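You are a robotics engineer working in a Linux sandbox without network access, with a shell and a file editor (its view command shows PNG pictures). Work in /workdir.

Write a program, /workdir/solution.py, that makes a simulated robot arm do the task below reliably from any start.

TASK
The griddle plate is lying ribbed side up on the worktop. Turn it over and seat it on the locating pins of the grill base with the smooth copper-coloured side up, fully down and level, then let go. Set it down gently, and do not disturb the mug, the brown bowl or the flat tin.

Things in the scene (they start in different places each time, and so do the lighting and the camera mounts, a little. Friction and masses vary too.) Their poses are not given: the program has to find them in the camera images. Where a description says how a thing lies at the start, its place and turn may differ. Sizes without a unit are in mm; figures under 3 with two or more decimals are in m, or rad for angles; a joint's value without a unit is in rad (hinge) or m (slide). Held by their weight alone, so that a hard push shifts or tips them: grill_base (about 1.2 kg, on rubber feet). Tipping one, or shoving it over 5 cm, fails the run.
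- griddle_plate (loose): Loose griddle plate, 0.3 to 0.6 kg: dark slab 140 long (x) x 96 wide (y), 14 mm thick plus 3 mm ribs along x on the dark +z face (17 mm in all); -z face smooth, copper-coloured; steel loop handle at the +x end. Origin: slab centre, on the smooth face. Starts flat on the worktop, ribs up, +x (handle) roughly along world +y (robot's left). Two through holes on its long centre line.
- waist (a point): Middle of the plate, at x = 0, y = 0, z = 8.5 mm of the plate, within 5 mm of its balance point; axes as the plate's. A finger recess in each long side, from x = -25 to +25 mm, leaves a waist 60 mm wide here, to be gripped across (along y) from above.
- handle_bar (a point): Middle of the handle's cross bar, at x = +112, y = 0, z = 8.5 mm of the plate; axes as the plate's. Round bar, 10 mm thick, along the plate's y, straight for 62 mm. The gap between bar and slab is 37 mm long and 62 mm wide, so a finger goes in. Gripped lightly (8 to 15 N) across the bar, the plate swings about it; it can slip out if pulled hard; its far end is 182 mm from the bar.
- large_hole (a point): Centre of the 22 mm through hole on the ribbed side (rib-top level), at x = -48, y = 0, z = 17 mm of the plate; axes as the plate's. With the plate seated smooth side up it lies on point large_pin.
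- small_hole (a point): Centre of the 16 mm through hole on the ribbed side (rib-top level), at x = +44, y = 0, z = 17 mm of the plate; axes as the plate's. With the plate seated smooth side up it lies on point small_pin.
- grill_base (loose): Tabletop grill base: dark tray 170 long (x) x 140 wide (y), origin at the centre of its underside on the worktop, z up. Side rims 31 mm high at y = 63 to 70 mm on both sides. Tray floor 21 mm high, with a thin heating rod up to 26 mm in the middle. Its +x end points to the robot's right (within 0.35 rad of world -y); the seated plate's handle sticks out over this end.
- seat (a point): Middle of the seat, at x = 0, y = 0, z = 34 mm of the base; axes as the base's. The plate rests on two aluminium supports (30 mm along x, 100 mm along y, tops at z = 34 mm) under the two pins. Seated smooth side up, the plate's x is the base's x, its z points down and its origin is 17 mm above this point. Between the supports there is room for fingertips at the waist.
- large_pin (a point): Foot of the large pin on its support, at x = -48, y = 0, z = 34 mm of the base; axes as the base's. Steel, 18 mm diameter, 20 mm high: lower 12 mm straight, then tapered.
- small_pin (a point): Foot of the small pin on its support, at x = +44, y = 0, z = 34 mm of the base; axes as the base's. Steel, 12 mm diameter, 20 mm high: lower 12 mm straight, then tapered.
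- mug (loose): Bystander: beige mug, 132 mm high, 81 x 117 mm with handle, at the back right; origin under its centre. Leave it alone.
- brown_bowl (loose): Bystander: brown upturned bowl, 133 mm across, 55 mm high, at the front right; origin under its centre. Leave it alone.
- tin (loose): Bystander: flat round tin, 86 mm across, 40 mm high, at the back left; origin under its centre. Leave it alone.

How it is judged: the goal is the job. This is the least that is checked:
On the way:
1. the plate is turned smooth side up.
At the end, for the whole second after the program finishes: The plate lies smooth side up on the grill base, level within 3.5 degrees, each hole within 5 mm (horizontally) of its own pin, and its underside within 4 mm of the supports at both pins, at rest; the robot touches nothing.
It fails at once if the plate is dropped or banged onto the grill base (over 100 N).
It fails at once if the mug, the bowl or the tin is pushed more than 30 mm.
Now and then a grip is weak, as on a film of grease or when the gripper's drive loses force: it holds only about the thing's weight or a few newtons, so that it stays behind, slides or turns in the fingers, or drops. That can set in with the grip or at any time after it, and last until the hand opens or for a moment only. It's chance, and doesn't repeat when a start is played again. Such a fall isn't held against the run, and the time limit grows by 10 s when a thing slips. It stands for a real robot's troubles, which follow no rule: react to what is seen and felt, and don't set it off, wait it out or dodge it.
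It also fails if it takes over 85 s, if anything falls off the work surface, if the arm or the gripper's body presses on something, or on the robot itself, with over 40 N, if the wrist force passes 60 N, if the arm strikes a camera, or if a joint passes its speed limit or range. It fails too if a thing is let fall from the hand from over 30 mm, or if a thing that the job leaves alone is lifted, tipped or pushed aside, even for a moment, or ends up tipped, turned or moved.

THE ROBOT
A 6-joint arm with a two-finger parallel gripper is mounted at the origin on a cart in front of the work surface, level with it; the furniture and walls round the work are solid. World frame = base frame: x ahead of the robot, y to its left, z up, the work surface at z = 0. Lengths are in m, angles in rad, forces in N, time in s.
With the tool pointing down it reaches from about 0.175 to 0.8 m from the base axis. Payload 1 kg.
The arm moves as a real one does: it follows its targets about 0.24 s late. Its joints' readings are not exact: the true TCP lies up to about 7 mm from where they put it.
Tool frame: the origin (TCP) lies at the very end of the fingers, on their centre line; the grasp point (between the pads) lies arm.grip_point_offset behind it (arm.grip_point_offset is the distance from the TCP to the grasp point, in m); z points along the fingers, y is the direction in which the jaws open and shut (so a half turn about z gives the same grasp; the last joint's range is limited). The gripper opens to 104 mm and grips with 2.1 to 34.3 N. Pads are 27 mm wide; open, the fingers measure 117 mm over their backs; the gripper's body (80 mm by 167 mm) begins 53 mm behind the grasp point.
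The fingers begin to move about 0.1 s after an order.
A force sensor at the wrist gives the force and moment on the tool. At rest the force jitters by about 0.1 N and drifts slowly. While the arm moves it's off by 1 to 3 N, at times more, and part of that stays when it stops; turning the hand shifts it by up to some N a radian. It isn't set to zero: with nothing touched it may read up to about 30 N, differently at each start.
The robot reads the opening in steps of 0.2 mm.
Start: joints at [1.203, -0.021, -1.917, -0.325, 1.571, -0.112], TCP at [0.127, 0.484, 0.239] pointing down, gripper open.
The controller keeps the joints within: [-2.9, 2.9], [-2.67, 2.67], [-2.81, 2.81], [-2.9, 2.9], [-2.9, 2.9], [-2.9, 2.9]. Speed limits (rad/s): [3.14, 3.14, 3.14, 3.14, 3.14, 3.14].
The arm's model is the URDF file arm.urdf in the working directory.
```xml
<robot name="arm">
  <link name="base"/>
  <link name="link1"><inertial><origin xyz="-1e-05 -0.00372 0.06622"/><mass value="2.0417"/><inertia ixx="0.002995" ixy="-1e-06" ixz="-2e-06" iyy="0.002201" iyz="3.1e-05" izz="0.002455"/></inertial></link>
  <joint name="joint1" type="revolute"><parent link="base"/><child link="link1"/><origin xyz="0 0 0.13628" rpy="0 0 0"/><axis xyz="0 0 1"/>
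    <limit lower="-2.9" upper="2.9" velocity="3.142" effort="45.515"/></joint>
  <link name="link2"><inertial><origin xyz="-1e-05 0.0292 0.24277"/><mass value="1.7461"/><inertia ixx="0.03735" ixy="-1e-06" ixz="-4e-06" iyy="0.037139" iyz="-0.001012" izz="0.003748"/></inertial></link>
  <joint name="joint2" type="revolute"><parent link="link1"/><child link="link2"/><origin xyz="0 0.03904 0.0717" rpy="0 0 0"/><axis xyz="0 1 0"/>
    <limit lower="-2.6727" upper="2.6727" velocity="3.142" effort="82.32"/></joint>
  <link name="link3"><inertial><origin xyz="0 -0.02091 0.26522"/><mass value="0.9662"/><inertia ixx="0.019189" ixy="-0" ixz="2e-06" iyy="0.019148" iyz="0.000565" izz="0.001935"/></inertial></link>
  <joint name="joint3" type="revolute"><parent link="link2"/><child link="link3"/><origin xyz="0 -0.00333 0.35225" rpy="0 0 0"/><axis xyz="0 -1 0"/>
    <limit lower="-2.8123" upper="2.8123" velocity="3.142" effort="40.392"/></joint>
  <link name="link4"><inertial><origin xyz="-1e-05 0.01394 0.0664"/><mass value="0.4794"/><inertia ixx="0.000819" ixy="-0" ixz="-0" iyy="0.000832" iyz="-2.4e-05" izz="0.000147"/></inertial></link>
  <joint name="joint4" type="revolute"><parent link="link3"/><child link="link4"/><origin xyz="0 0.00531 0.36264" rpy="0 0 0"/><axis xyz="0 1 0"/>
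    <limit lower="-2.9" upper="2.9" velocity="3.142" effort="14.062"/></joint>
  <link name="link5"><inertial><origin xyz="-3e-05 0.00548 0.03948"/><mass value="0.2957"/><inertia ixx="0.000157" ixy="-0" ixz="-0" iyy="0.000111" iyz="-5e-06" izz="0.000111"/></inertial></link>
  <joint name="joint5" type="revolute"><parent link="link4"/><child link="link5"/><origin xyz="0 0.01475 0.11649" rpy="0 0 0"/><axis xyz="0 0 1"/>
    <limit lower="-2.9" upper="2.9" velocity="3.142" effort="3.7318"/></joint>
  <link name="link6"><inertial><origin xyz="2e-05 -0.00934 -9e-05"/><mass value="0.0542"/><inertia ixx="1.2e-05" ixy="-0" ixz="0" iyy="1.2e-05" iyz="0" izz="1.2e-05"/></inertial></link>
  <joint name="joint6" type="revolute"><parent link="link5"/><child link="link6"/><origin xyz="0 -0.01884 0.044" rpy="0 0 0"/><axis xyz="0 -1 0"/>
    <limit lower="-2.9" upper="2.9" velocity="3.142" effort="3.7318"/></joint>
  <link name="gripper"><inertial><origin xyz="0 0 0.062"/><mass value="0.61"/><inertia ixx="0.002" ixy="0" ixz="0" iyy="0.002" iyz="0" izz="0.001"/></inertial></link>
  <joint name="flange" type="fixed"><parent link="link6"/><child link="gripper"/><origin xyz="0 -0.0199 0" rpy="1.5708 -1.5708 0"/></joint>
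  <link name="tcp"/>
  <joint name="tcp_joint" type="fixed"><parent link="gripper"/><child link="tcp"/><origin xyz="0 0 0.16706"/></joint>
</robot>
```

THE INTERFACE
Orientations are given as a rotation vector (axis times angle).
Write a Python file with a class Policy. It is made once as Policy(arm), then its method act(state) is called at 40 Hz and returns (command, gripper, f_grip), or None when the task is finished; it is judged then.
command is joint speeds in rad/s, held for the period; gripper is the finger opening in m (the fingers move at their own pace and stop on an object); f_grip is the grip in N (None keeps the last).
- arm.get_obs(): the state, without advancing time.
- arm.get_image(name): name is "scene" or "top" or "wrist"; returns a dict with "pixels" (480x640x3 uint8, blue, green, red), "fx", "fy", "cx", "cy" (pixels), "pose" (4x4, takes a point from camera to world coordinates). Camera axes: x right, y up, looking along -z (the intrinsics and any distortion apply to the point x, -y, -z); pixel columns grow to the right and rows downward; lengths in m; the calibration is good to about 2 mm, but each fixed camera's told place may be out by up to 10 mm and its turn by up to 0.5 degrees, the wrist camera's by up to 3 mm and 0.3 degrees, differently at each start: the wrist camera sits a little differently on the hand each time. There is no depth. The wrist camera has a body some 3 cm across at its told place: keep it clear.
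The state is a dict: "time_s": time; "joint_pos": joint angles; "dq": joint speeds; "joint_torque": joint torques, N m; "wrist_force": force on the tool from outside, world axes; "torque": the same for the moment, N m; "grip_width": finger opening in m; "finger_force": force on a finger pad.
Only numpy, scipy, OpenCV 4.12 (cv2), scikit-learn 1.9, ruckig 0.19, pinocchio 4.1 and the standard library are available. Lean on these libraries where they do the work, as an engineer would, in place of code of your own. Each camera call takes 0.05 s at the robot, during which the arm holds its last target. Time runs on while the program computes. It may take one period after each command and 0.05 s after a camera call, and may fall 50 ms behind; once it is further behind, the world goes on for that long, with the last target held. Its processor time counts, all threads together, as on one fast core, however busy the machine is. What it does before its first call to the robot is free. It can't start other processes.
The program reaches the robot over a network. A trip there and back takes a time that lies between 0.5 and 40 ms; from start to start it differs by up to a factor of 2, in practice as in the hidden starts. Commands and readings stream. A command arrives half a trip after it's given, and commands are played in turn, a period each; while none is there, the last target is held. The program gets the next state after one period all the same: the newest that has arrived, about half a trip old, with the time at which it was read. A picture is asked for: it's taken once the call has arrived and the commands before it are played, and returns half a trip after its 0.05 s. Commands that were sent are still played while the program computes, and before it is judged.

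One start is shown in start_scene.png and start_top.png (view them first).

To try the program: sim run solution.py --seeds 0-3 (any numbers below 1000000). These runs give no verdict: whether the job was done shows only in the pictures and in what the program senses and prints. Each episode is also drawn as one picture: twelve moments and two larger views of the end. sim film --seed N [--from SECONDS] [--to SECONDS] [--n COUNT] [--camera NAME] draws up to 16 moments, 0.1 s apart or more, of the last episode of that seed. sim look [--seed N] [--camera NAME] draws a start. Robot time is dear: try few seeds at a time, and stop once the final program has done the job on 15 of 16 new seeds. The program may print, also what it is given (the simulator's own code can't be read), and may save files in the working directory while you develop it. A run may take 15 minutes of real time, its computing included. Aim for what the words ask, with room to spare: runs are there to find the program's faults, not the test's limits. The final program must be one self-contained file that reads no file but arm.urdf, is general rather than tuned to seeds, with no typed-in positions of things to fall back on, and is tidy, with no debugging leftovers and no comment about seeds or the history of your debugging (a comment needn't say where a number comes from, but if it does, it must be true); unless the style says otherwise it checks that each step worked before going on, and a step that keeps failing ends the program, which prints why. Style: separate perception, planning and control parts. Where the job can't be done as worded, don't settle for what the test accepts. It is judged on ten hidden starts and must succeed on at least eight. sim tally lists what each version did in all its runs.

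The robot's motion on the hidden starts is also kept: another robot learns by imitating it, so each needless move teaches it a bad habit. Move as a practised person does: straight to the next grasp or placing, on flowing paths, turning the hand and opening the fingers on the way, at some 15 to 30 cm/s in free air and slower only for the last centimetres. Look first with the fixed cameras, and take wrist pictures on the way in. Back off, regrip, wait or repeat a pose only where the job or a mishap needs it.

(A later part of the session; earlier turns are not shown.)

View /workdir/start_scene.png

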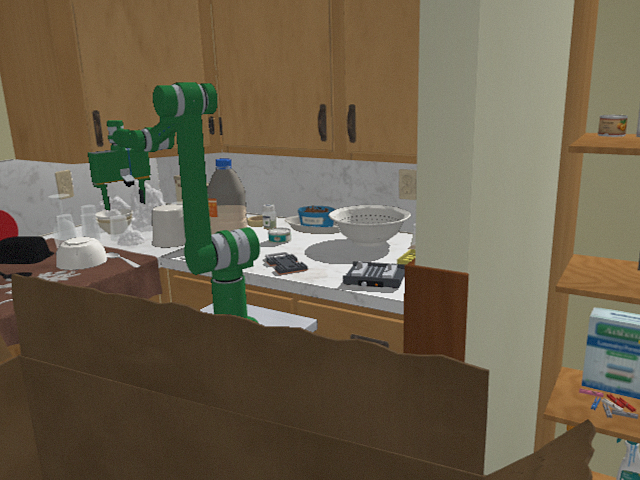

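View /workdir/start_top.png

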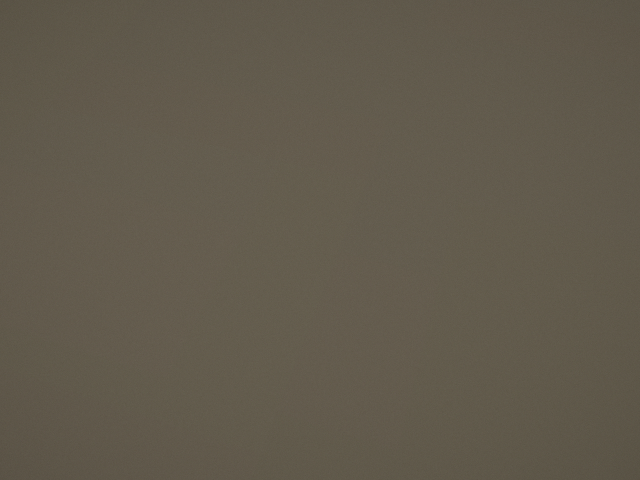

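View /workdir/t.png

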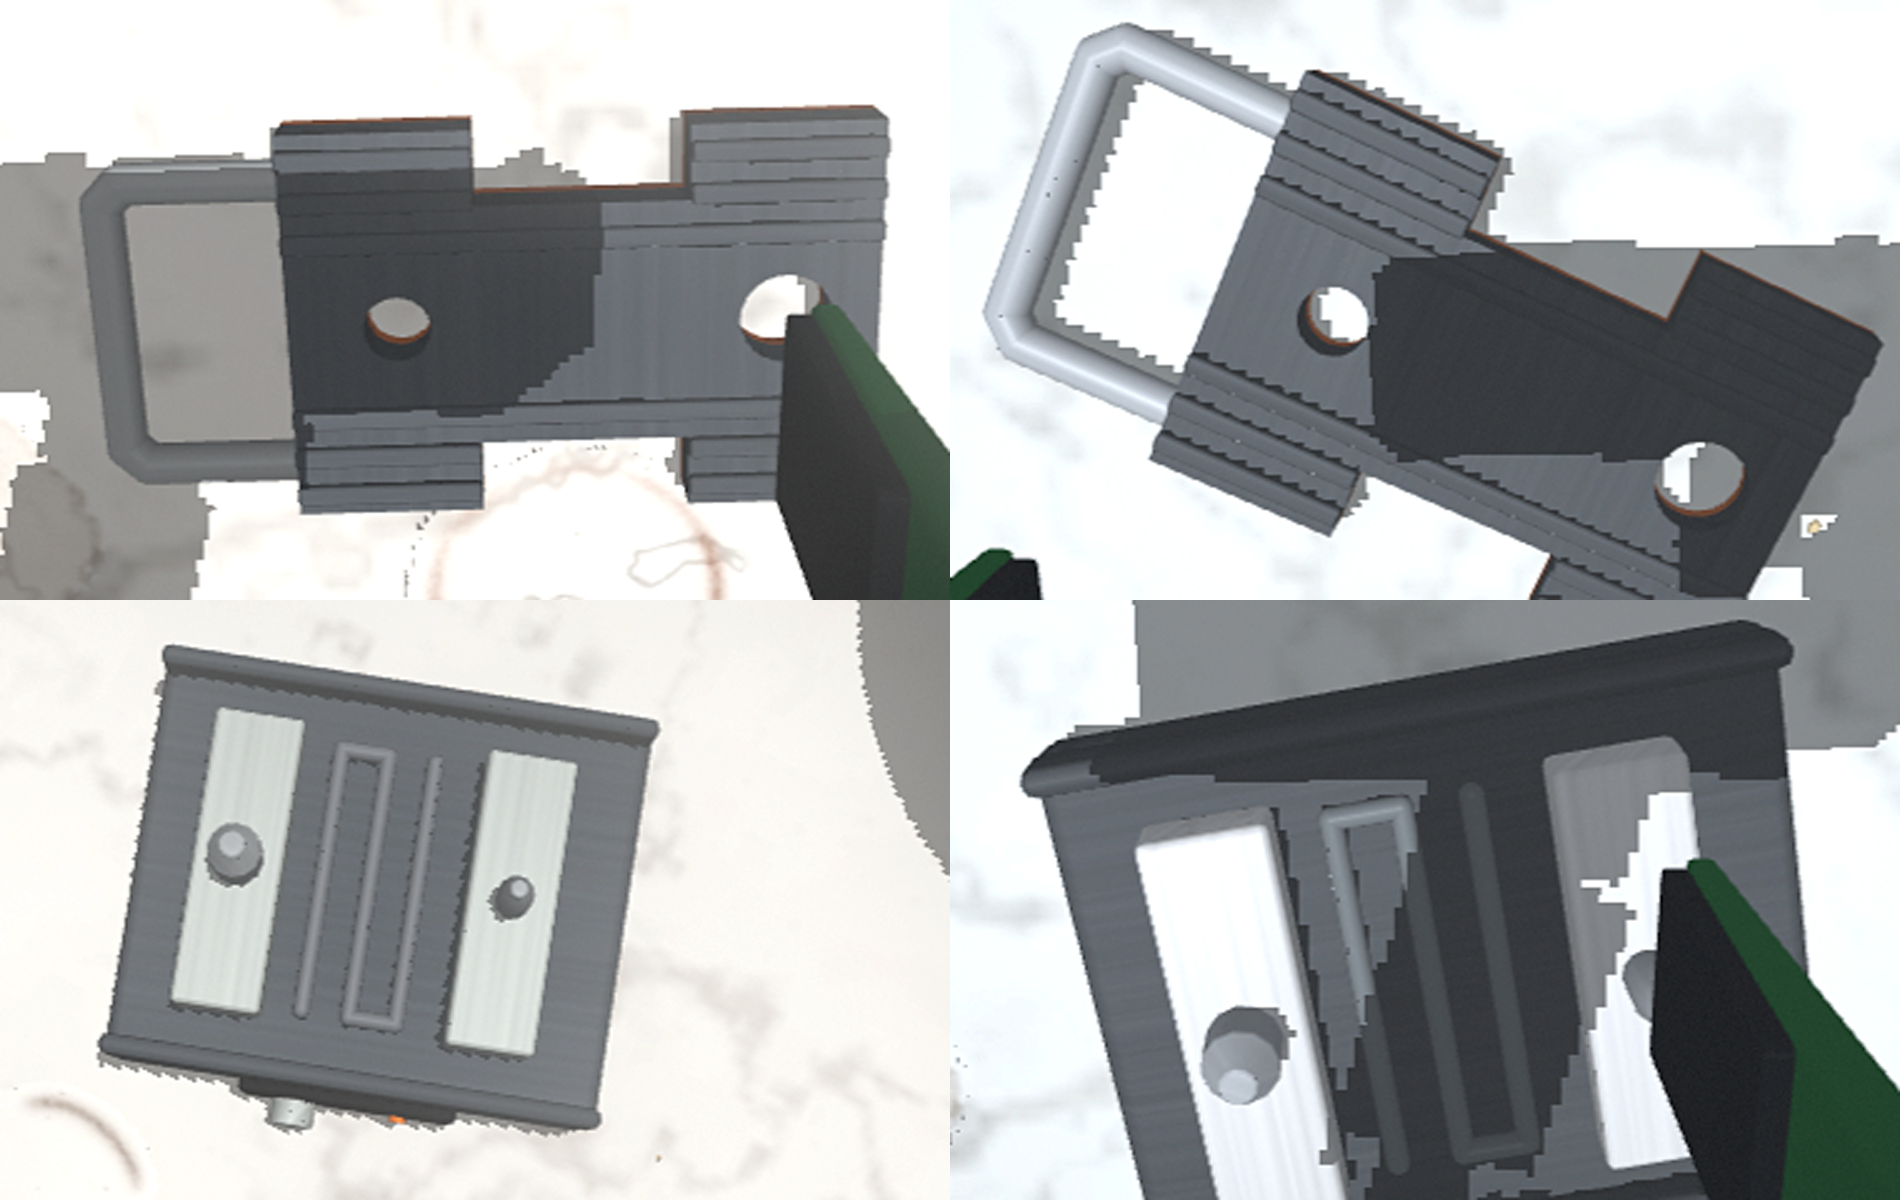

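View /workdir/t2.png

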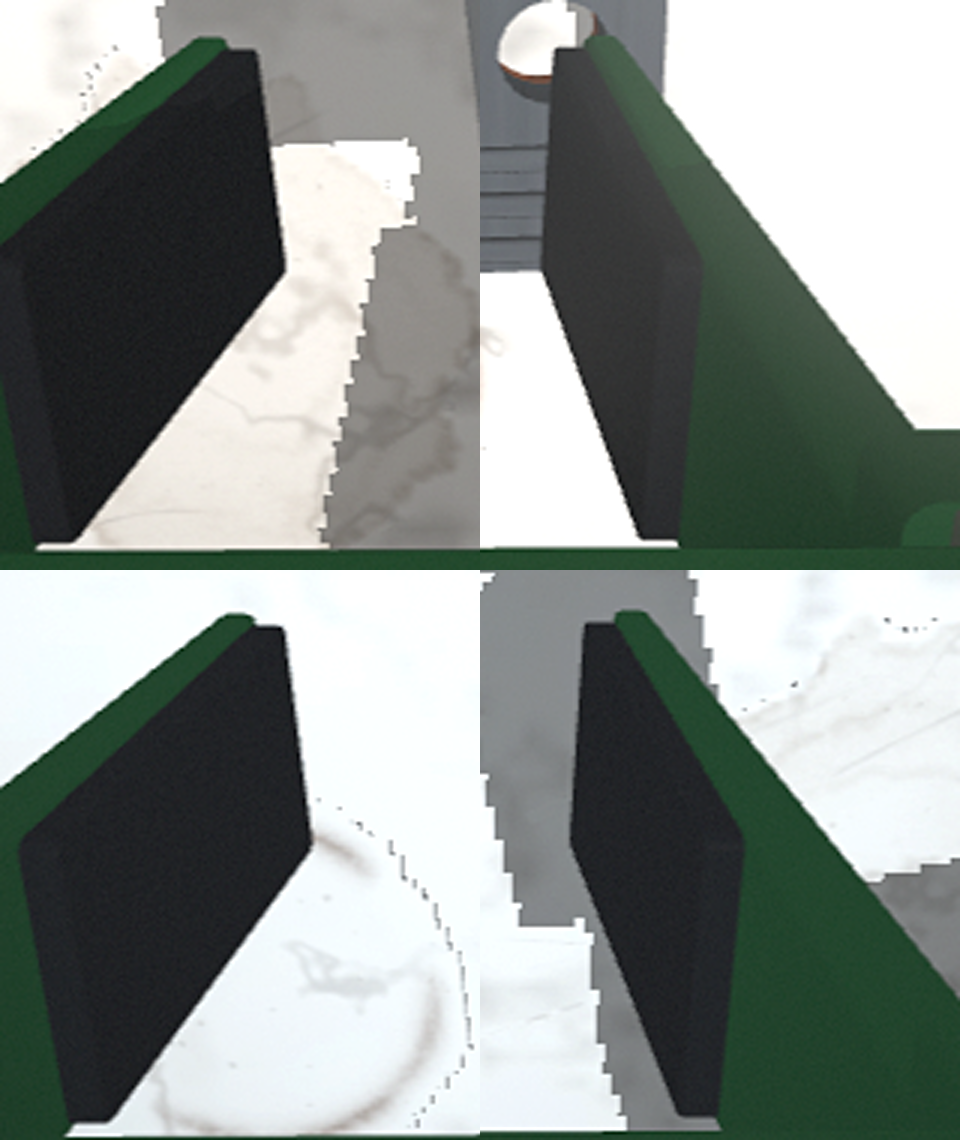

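```bash
mkdir -p /workdir/src; cd /workdir; cat > src/a_head.py <<'E'
"""Turn the griddle plate over and seat it on the pins of the grill base.

The plate is lifted by its handle bar, swung through the vertical and laid
down on its ribs; it is then taken by the waist and lowered onto the pins.

Parts: geometry, perception, planning, control, and the task that joins them.
"""
from dataclasses import dataclass

import cv2
import numpy as np
import pinocchio as pin
from scipy.spatial.transform import Rotation

cv2.setNumThreads(1)

MM = 1e-3
DT = 1 / 40

# ---------------------------------------------------------------- geometry

PLATE_THICKNESS = 17 * MM
PLATE_HALF_LENGTH = 70 * MM
BAR = np.array([112, 0, 8.5]) * MM           # plate frame
WAIST = np.array([0, 0, 8.5]) * MM           # plate frame
BAR_WIDTH, WAIST_WIDTH = 10 * MM, 60 * MM
HOLES = ((-48 * MM, 11 * MM), (44 * MM, 8 * MM))   # x, radius
SEAT_HEIGHT, PIN_HEIGHT = 34 * MM, 20 * MM
UPSIDE_DOWN = np.diag([1.0, -1.0, -1.0])


def frame(rotation=np.eye(3), position=(0, 0, 0)):
    pose = np.eye(4)
    pose[:3, :3], pose[:3, 3] = rotation, position
    return pose


def rot_z(angle):
    c, s = np.cos(angle), np.sin(angle)
    return np.array([[c, -s, 0], [s, c, 0], [0, 0, 1]])


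def apply(pose, points):
    return points @ pose[:3, :3].T + pose[:3, 3]


def yaw_of(pose):
    return np.arctan2(pose[1, 0], pose[0, 0])


def wrap(angle, period=2 * np.pi):
    return (angle + period / 2) % period - period / 2


def heading(yaw):
    return np.array([np.cos(yaw), np.sin(yaw), 0.0])

E
cat > src/b_perc.py <<'E'

# -------------------------------------------------------------- perception

BRIGHTNESS, COPPER = 0, 1                    # feature channels of a View
WORKTOP = ((0.33, 0.80), (-0.42, 0.55))      # x and y range that is searched


class View:
    """A picture with its camera model and its feature channels."""

    def __init__(self, image, pose):
        self.pose = pose
        self.focal = np.array([image["fx"], -image["fy"]])
        self.centre = np.array([image["cx"], image["cy"]])
        blue, green, red = cv2.split(
            cv2.GaussianBlur(image["pixels"].astype(np.float32), (3, 3), 0.6) + 6)
        self.channels = [cv2.log(blue + green + red),
                         np.clip(cv2.log(red / blue), 0.1, 0.7)]
        robot = (green > 1.25 * red) & (green > 1.15 * blue)
        self.hidden = cv2.dilate(robot.astype(np.uint8), np.ones((5, 5), np.uint8))

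    def project(self, points):
        local = (points - self.pose[:3, 3]) @ self.pose[:3, :3]
        return self.centre + self.focal * local[..., :2] / np.maximum(-local[..., 2:], 1e-3)

    def hide(self, corners):
        """Ignore what lies behind the convex hull of these world points."""
        hull = cv2.convexHull(self.project(corners).astype(np.int32))
        cv2.fillConvexPoly(self.hidden, hull, 1)

    def sample(self, channel, pixels):
        return cv2.remap(self.channels[channel], pixels.astype(np.float32), None,
                         cv2.INTER_LINEAR, borderMode=cv2.BORDER_REPLICATE)

    def visible(self, pixels):
        return cv2.remap(self.hidden, pixels.astype(np.float32), None, cv2.INTER_NEAREST,
                         borderMode=cv2.BORDER_CONSTANT, borderValue=1) == 0


def wall(corners, heights, channel, sign, closed=True):
    """Edge samples along an upright wall whose material lies to the left.

    Rows are x, y, outward normal (2), the two heights of the wall, the
    feature channel and the sign of its step outwards. Arguments are in mm.
    """
    corners = np.array(corners, float)
    ends = np.roll(corners, -1, axis=0)
    rows = []
    for a, b in list(zip(corners, ends))[:None if closed else -1]:
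        length = np.linalg.norm(b - a)
        count = max(1, int(length / 3))
        normal = np.array([b[1] - a[1], a[0] - b[0]]) / length
        for k in range(count):
            point = a + (b - a) * (k + 1) / (count + 1)
            rows.append([*point * MM, *normal, *np.array(heights) * MM, channel, sign])
    return np.array(rows)


def box(x0, x1, half_width):
    return [(x0, -half_width), (x1, -half_width), (x1, half_width), (x0, half_width)]


def hole(x, radius):
    turn = np.linspace(0, -2 * np.pi, 24, endpoint=False)
    return np.c_[x + radius * np.cos(turn), radius * np.sin(turn)] / MM


@dataclass
class Shape:
    """Outline of a thing lying on a level surface, z up, origin underneath."""
    edges: np.ndarray
    height: float          # level of most of the outline


def plate_shape(copper_up):
    side = [(-70, -48), (-25, -48), (-25, -30), (25, -30), (25, -48), (70, -48)]
    outlines = [side + [(-x, -y) for x, y in side]] + [hole(*h) for h in HOLES]
    look = ((14, 17), COPPER, -1) if copper_up else ((0, 14), BRIGHTNESS, 1)
    slab = np.vstack([wall(outline, *look) for outline in outlines])
    if not copper_up:
        slab = slab[~((slab[:, 0] > 69 * MM) & (abs(abs(slab[:, 1]) - 36 * MM) < 6 * MM))]
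    outer = [(74, -41), (110, -41), (117, -34), (117, 34), (110, 41), (74, 41)]
    inner = [(74, 31), (107, 31), (107, -31), (74, -31)]
    handle = [wall(line, (8, 9), BRIGHTNESS, 1, closed=False) for line in (outer, inner)]
    return Shape(np.vstack([slab, *handle]), (16 if copper_up else 10) * MM)


def base_shape():
    supports = [wall(box(x / MM - 15, x / MM + 15, 50), (21, 34), BRIGHTNESS, -1) for x, _ in HOLES]
    rims = [wall([(-s * 83, -s * 70), (s * 83, -s * 70)], (3, 29), BRIGHTNESS, 1, closed=False)
            for s in (1, -1)]
    ends = [wall([(s * 85, -60), (s * 85, 60)][::s], (3, 21), BRIGHTNESS, 1, closed=False)
            for s in (1, -1)]
    return Shape(np.vstack(supports + rims + ends), 28 * MM)


RIBS_UP, COPPER_UP, BASE = plate_shape(False), plate_shape(True), base_shape()


def silhouette(shape, pose, eye):
    """World points and normals of the outline as seen from eye."""
    edges = shape.edges
    local_eye = (eye - pose[:3, 3]) @ pose[:3, :3]
    facing = np.sum(edges[:, 2:4] * (local_eye[:2] - edges[:, :2]), axis=1) > 0
    points = np.c_[edges[:, :2], np.where(facing, edges[:, 4], edges[:, 5])]
    return apply(pose, points), edges[:, 2:4] @ pose[:3, :2].T


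def search(view, shape, yaws, cell=4 * MM):
    """Coarse poses on the worktop, best first, by matching edge directions in a plan view."""
    xs, ys = (np.arange(low, high, cell) for low, high in WORKTOP)
    grid = np.stack([*np.meshgrid(xs, ys), np.full((len(ys), len(xs)), shape.height)], axis=-1)
    pixels = view.project(grid)
    seen = view.visible(pixels)
    if not seen.any():
        return []
    inner = cv2.erode(seen.astype(np.uint8), np.ones((3, 3), np.uint8))
    channel = int(shape.edges[0, 6])
    plan = cv2.GaussianBlur(view.sample(channel, pixels), (3, 3), 0.8)
    slope = np.dstack([cv2.Sobel(plan, cv2.CV_32F, 1, 0), cv2.Sobel(plan, cv2.CV_32F, 0, 1)]) / 8
    slope *= (inner / np.hypot(np.linalg.norm(slope, axis=2), 0.08))[..., None]

    half = int(0.14 / cell)
    slope = cv2.copyMakeBorder(slope, half, half, half, half, cv2.BORDER_CONSTANT)
    eye, middle = view.pose[:3, 3], grid[seen].mean(axis=0) * [1, 1, 0]
    used = shape.edges[:, 6] == channel

    def to_plan(points):
        return (eye + (points - eye) * (shape.height - eye[2]) / (points[:, 2:] - eye[2]))[:, :2]

    found = []
    for yaw in yaws:
        points, normals = silhouette(shape, frame(rot_z(yaw), middle), eye)
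        cells = np.rint((to_plan(points[used]) - middle[:2]) / cell).astype(int) + half
        cells = np.clip(cells, 0, 2 * half)
        template = np.zeros((2 * half + 1, 2 * half + 1, 2), np.float32)
        np.add.at(template, (cells[:, 1], cells[:, 0]), normals[used, :2] * shape.edges[used, 7:])
        _, score, _, (i, j) = cv2.minMaxLoc(cv2.matchTemplate(slope, template, cv2.TM_CCORR))
        found.append((score / used.sum(), frame(rot_z(yaw), (xs[i], ys[j], 0))))
    return sorted(found, key=lambda item: -item[0])


@dataclass
class Fit:
    pose: np.ndarray
    matched: float         # share of the visible outline that lies on an edge
    seen: float            # share of the outline that is in view

    @property
    def good(self):
        return self.matched > 0.6 and self.seen > 0.4


def edge_offsets(view, shape, pixels, directions, reach):
    """Distance in pixels from each sample to the nearest clear edge along its normal."""
    steps = np.arange(-reach - 2, reach + 3)
    lines = pixels[:, None] + steps[:, None] * directions[:, None]
    profile = np.where(shape.edges[:, 6:7] == COPPER,
                       view.sample(COPPER, lines), view.sample(BRIGHTNESS, lines))
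    slope = (profile[:, 2:] - profile[:, :-2]) * shape.edges[:, 7:]
    before, here, after = slope[:, :-2], slope[:, 1:-1], slope[:, 2:]
    peak = (here >= before) & (here > after) & (here > 0.1)
    merit = peak * np.minimum(here, 0.3) / (1 + (steps[2:-2] / (0.6 * reach)) ** 2)
    best = np.arange(len(pixels)), merit.argmax(axis=1)
    bend = np.minimum(before[best] - 2 * here[best] + after[best], -1e-6)
    offsets = steps[2:-2][best[1]] + 0.5 * (before[best] - after[best]) / bend
    visible = view.visible(lines[:, reach - 1:reach + 6]).all(axis=1)
    return offsets, peak[best] & visible, visible


def refine(view, shape, guess, spread, slack=10 * MM):
    """Fit the outline to the picture's edges.

    spread is how far the pose is expected to lie from the guess: x, y, z and
    the turns about them. slack is how far the first pass looks for edges.
    """
    pose, moved, eye = guess.copy(), np.zeros(6), view.pose[:3, 3]
    prior = np.diag(1 / np.square(spread))
    first_reach = slack * view.focal[0] / np.linalg.norm(guess[:3, 3] - eye)
    for reach in np.geomspace(max(first_reach, 3), 3, 7):
        points, normals = silhouette(shape, pose, eye)
        pixels = view.project(points)
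        along = view.project(points + 1e-4 * np.cross(pose[:3, 2], normals)) - pixels
        directions = along[:, ::-1] * [-1, 1] / np.linalg.norm(along, axis=1)[:, None]
        offsets, found, visible = edge_offsets(view, shape, pixels, directions, int(round(reach)))
        shift = np.stack([np.sum((view.project(points + 1e-4 * axis) - pixels) * directions, axis=1)
                          for axis in np.eye(3)], axis=1) / 1e-4
        jacobian = np.c_[shift, np.cross(points - pose[:3, 3], shift)]
        step = np.zeros(6)
        for scale in (0.5 * reach, 0.3 * reach, 0.2 * reach):
            residual = offsets - jacobian @ step
            weighted = jacobian.T * found / (1 + (residual / scale) ** 2) ** 2 / scale ** 2 / 4
            step = np.linalg.solve(weighted @ jacobian + prior, weighted @ offsets - prior @ moved)
        pose = frame(pin.exp3(step[3:]) @ pose[:3, :3], pose[:3, 3] + step[:3])
        moved += step
    on_edge = found & (abs(offsets - jacobian @ step) < 1.3)
    return Fit(pose, on_edge.sum() / max(visible.sum(), 1), visible.mean())


ON_WORKTOP = np.array([0.02, 0.02, 0.004, 0.004, 0.004, 0.2])

E
cat > tp.py <<'E'
import glob,pickle,time
exec(''.join(open(f).read() for f in sorted(glob.glob('src/[ab]_*.py'))))
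np.set_printoptions(precision=4,suppress=True,linewidth=200)
def draw(o,v,sh,T,f=1,col=(0,0,255)):
    for p in v.project(silhouette(sh,T,v.pose[:3,3])[0]): cv2.circle(o,tuple((((p+.5)*f-.5)*16).astype(int).tolist()),12,col,-1,cv2.LINE_AA,4)
def desc(T): return '%7.1f %7.1f %5.1f yaw %6.2f tilt %5.2f %5.2f'%(*T[:3,3]*1e3,np.degrees(yaw_of(T)),*np.degrees(T[:2,2]))
if __name__=='__main__':
  O=[]
  for f in ['s1','s2']:
    for im in pickle.load(open('d/%s.pkl'%f,'rb'))[0]:
        t=time.time(); v=View(im,im['pose']); tv=time.time()-t; o=im['pixels'].copy()
        for nm,sh,y in (('plate',RIBS_UP,np.pi/2),('base',BASE,-np.pi/2)):
            t=time.time(); c=search(v,sh,y+np.arange(-.7,.71,.1)); t1=time.time(); r=refine(v,sh,c[0][1],ON_WORKTOP); t2=time.time()
            print(f,im['name'],nm,'%.2f'%c[0][0],c[0][1][:2,3],desc(r.pose),'%.2f %.2f'%(r.matched,r.seen),'ms %.0f %.0f %.0f'%(tv*1e3,(t1-t)*1e3,(t2-t1)*1e3))
            draw(o,v,sh,r.pose,col=(0,255,0) if r.good else (0,0,255))
        if im['name']=='wrist': O.append(o)
  cv2.imwrite('t.png',np.vstack([np.hstack(O[i:i+3]) for i in (0,3,7)]))
E
python3 tp.py
```

View /workdir/t.png

```text
s1 scene plate 0.55 [ 0.506 -0.14 ]   514.1  -135.0  -1.2 yaw  90.34 tilt  0.03  0.06 0.71 1.00 ms 18 90 8
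s1 scene base 0.35 [0.594 0.284]   592.4   289.1   0.4 yaw -78.33 tilt -0.06  0.03 0.67 0.62 ms 18 91 8
s1 wrist plate 0.31 [0.554 0.244]   556.3   245.5   0.1 yaw 113.17 tilt -0.00 -0.00 0.19 1.00 ms 8 89 9
s1 wrist base 0.86 [0.566 0.284]   568.1   287.0  -9.1 yaw -70.25 tilt -0.04 -0.04 0.77 1.00 ms 8 93 10
s1 scene plate 0.56 [ 0.506 -0.14 ]   514.3  -134.9  -1.3 yaw  90.31 tilt  0.03  0.07 0.71 1.00 ms 7 85 7
s1 scene base 0.35 [0.594 0.284]   594.0   287.1   0.5 yaw -80.75 tilt -0.05  0.04 0.63 0.62 ms 7 85 8
s1 wrist plate 0.80 [ 0.498 -0.132]   499.0  -135.0  -3.6 yaw  91.49 tilt  0.00 -0.03 0.91 0.97 ms 8 87 8
s1 wrist base 0.37 [0.562 0.28 ]   562.2   287.2   2.8 yaw -70.29 tilt -0.00  0.01 0.58 0.53 ms 8 69 6
s1 scene plate 0.55 [ 0.506 -0.14 ]   514.4  -134.9  -1.3 yaw  90.32 tilt  0.03  0.06 0.70 1.00 ms 6 57 4
s1 scene base 0.36 [0.594 0.28 ]   592.5   278.6   0.8 yaw -76.38 tilt -0.06 -0.02 0.53 0.65 ms 6 61 5
s1 wrist plate 0.79 [ 0.498 -0.136]   498.1  -133.6  -3.8 yaw  91.42 tilt -0.01  0.00 0.96 1.00 ms 5 59 5
s1 wrist base 0.22 [ 0.522 -0.116]   522.1  -118.4   4.5 yaw -88.77 tilt  0.01 -0.01 0.23 1.00 ms 5 62 6
s1 scene plate 0.55 [ 0.506 -0.14 ]   513.8  -135.0  -1.2 yaw  90.57 tilt  0.02  0.07 0.71 1.00 ms 6 59 4
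s1 scene base 0.39 [0.59  0.288]   589.5   293.5  -0.1 yaw -71.07 tilt -0.05 -0.01 0.70 0.74 ms 6 59 4
s1 wrist plate 0.73 [ 0.498 -0.136]   498.3  -135.1  -3.6 yaw  91.52 tilt  0.05 -0.12 0.87 0.97 ms 5 58 5
s1 wrist base 0.24 [ 0.47 -0.1 ]   470.0  -101.1  -0.1 yaw -88.28 tilt  0.00 -0.01 0.23 0.85 ms 5 60 6
s1 scene plate 0.57 [ 0.51  -0.136]   511.5  -135.5  -0.2 yaw  89.76 tilt  0.05 -0.03 0.75 1.00 ms 5 57 4
s1 scene base 0.36 [0.594 0.28 ]   593.2   278.3   0.7 yaw -75.41 tilt -0.05 -0.02 0.55 0.70 ms 5 57 5
s1 wrist plate 0.24 [0.534 0.244]   532.7   247.9  -1.5 yaw 101.45 tilt -0.01  0.01 0.13 0.96 ms 6 58 5
s1 wrist base 0.65 [0.57  0.288]   567.7   288.7  -5.6 yaw -70.32 tilt -0.02  0.04 0.51 0.81 ms 6 58 6
s1 scene plate 0.56 [ 0.506 -0.14 ]   514.0  -135.0  -1.2 yaw  90.32 tilt  0.03  0.06 0.71 1.00 ms 5 57 4
s1 scene base 0.34 [0.594 0.284]   592.2   294.6   0.0 yaw -71.58 tilt  0.01  0.00 0.73 0.58 ms 5 55 4
s2 scene plate 0.46 [0.562 0.2  ]   560.6   204.6  -0.1 yaw  65.36 tilt  0.02 -0.07 0.65 0.99 ms 6 66 4
s2 scene base 0.57 [ 0.49  -0.144]   485.7  -147.4  -0.2 yaw -80.71 tilt -0.04 -0.04 0.71 1.00 ms 6 65 5
s2 wrist plate 0.79 [0.538 0.204]   538.5   204.4  -5.0 yaw  64.76 tilt  0.00 -0.02 0.91 1.00 ms 6 69 6
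s2 wrist base 0.23 [0.578 0.224]   580.0   226.1  -0.1 yaw -103.16 tilt  0.00 -0.00 0.11 1.00 ms 6 66 7
s2 scene plate 0.46 [0.554 0.2  ]   559.5   204.1   0.3 yaw  65.16 tilt  0.04 -0.05 0.66 1.00 ms 8 66 5
s2 scene base 0.57 [ 0.49  -0.144]   485.6  -147.4  -0.2 yaw -80.71 tilt -0.04 -0.03 0.72 1.00 ms 8 66 4
s2 wrist plate 0.72 [0.534 0.2  ]   536.3   206.7  -3.5 yaw  64.72 tilt  0.01  0.02 0.90 0.91 ms 6 63 6
s2 wrist base 0.79 [ 0.478 -0.136]   476.4  -139.0  -6.6 yaw -79.80 tilt  0.04  0.05 0.75 0.94 ms 6 64 7
s2 scene plate 0.46 [0.554 0.2  ]   559.3   203.7   0.4 yaw  65.10 tilt  0.03 -0.06 0.65 1.00 ms 5 61 4
s2 scene base 0.56 [ 0.49  -0.144]   487.0  -147.0  -0.5 yaw -82.03 tilt -0.03  0.01 0.75 1.00 ms 5 58 5
s2 wrist plate 0.37 [ 0.454 -0.176]   455.8  -176.7   0.2 yaw 104.22 tilt  0.01  0.00 0.22 1.00 ms 5 58 5
s2 wrist base 0.92 [ 0.474 -0.136]   474.8  -136.6  -5.4 yaw -79.88 tilt  0.01 -0.10 0.86 1.00 ms 5 61 6
s2 scene plate 0.46 [0.554 0.2  ]   559.0   203.5   0.4 yaw  65.12 tilt  0.03 -0.06 0.65 1.00 ms 5 59 4
s2 scene base 0.56 [ 0.49  -0.144]   488.1  -145.5  -1.1 yaw -81.91 tilt -0.05 -0.01 0.79 1.00 ms 5 59 4
s2 wrist plate 0.34 [ 0.502 -0.168]   504.1  -169.7   1.2 yaw  97.43 tilt  0.00  0.00 0.16 0.98 ms 6 58 6
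s2 wrist base 0.74 [ 0.478 -0.14 ]   473.6  -139.1  -5.0 yaw -79.83 tilt  0.03 -0.00 0.66 0.89 ms 6 62 6
s2 scene plate 0.46 [0.554 0.2  ]   559.2   203.6   0.4 yaw  65.16 tilt  0.03 -0.06 0.65 1.00 ms 6 60 4
s2 scene base 0.57 [ 0.49  -0.144]   489.4  -146.3  -0.5 yaw -80.49 tilt -0.01 -0.01 0.75 1.00 ms 6 61 5
s2 wrist plate 0.80 [0.538 0.204]   538.0   205.1  -3.6 yaw  64.56 tilt -0.02 -0.07 0.92 1.00 ms 6 64 6
s2 wrist base 0.26 [0.53  0.232]   526.7   230.8   0.2 yaw -115.42 tilt  0.01 -0.02 0.23 0.99 ms 6 61 6
s2 scene plate 0.50 [0.562 0.2  ]   561.9   206.1  -0.5 yaw  65.20 tilt  0.03 -0.05 0.67 0.99 ms 5 59 4
s2 scene base 0.58 [ 0.49  -0.144]   485.9  -147.2  -0.2 yaw -80.75 tilt -0.04 -0.03 0.71 1.00 ms 5 58 4
```

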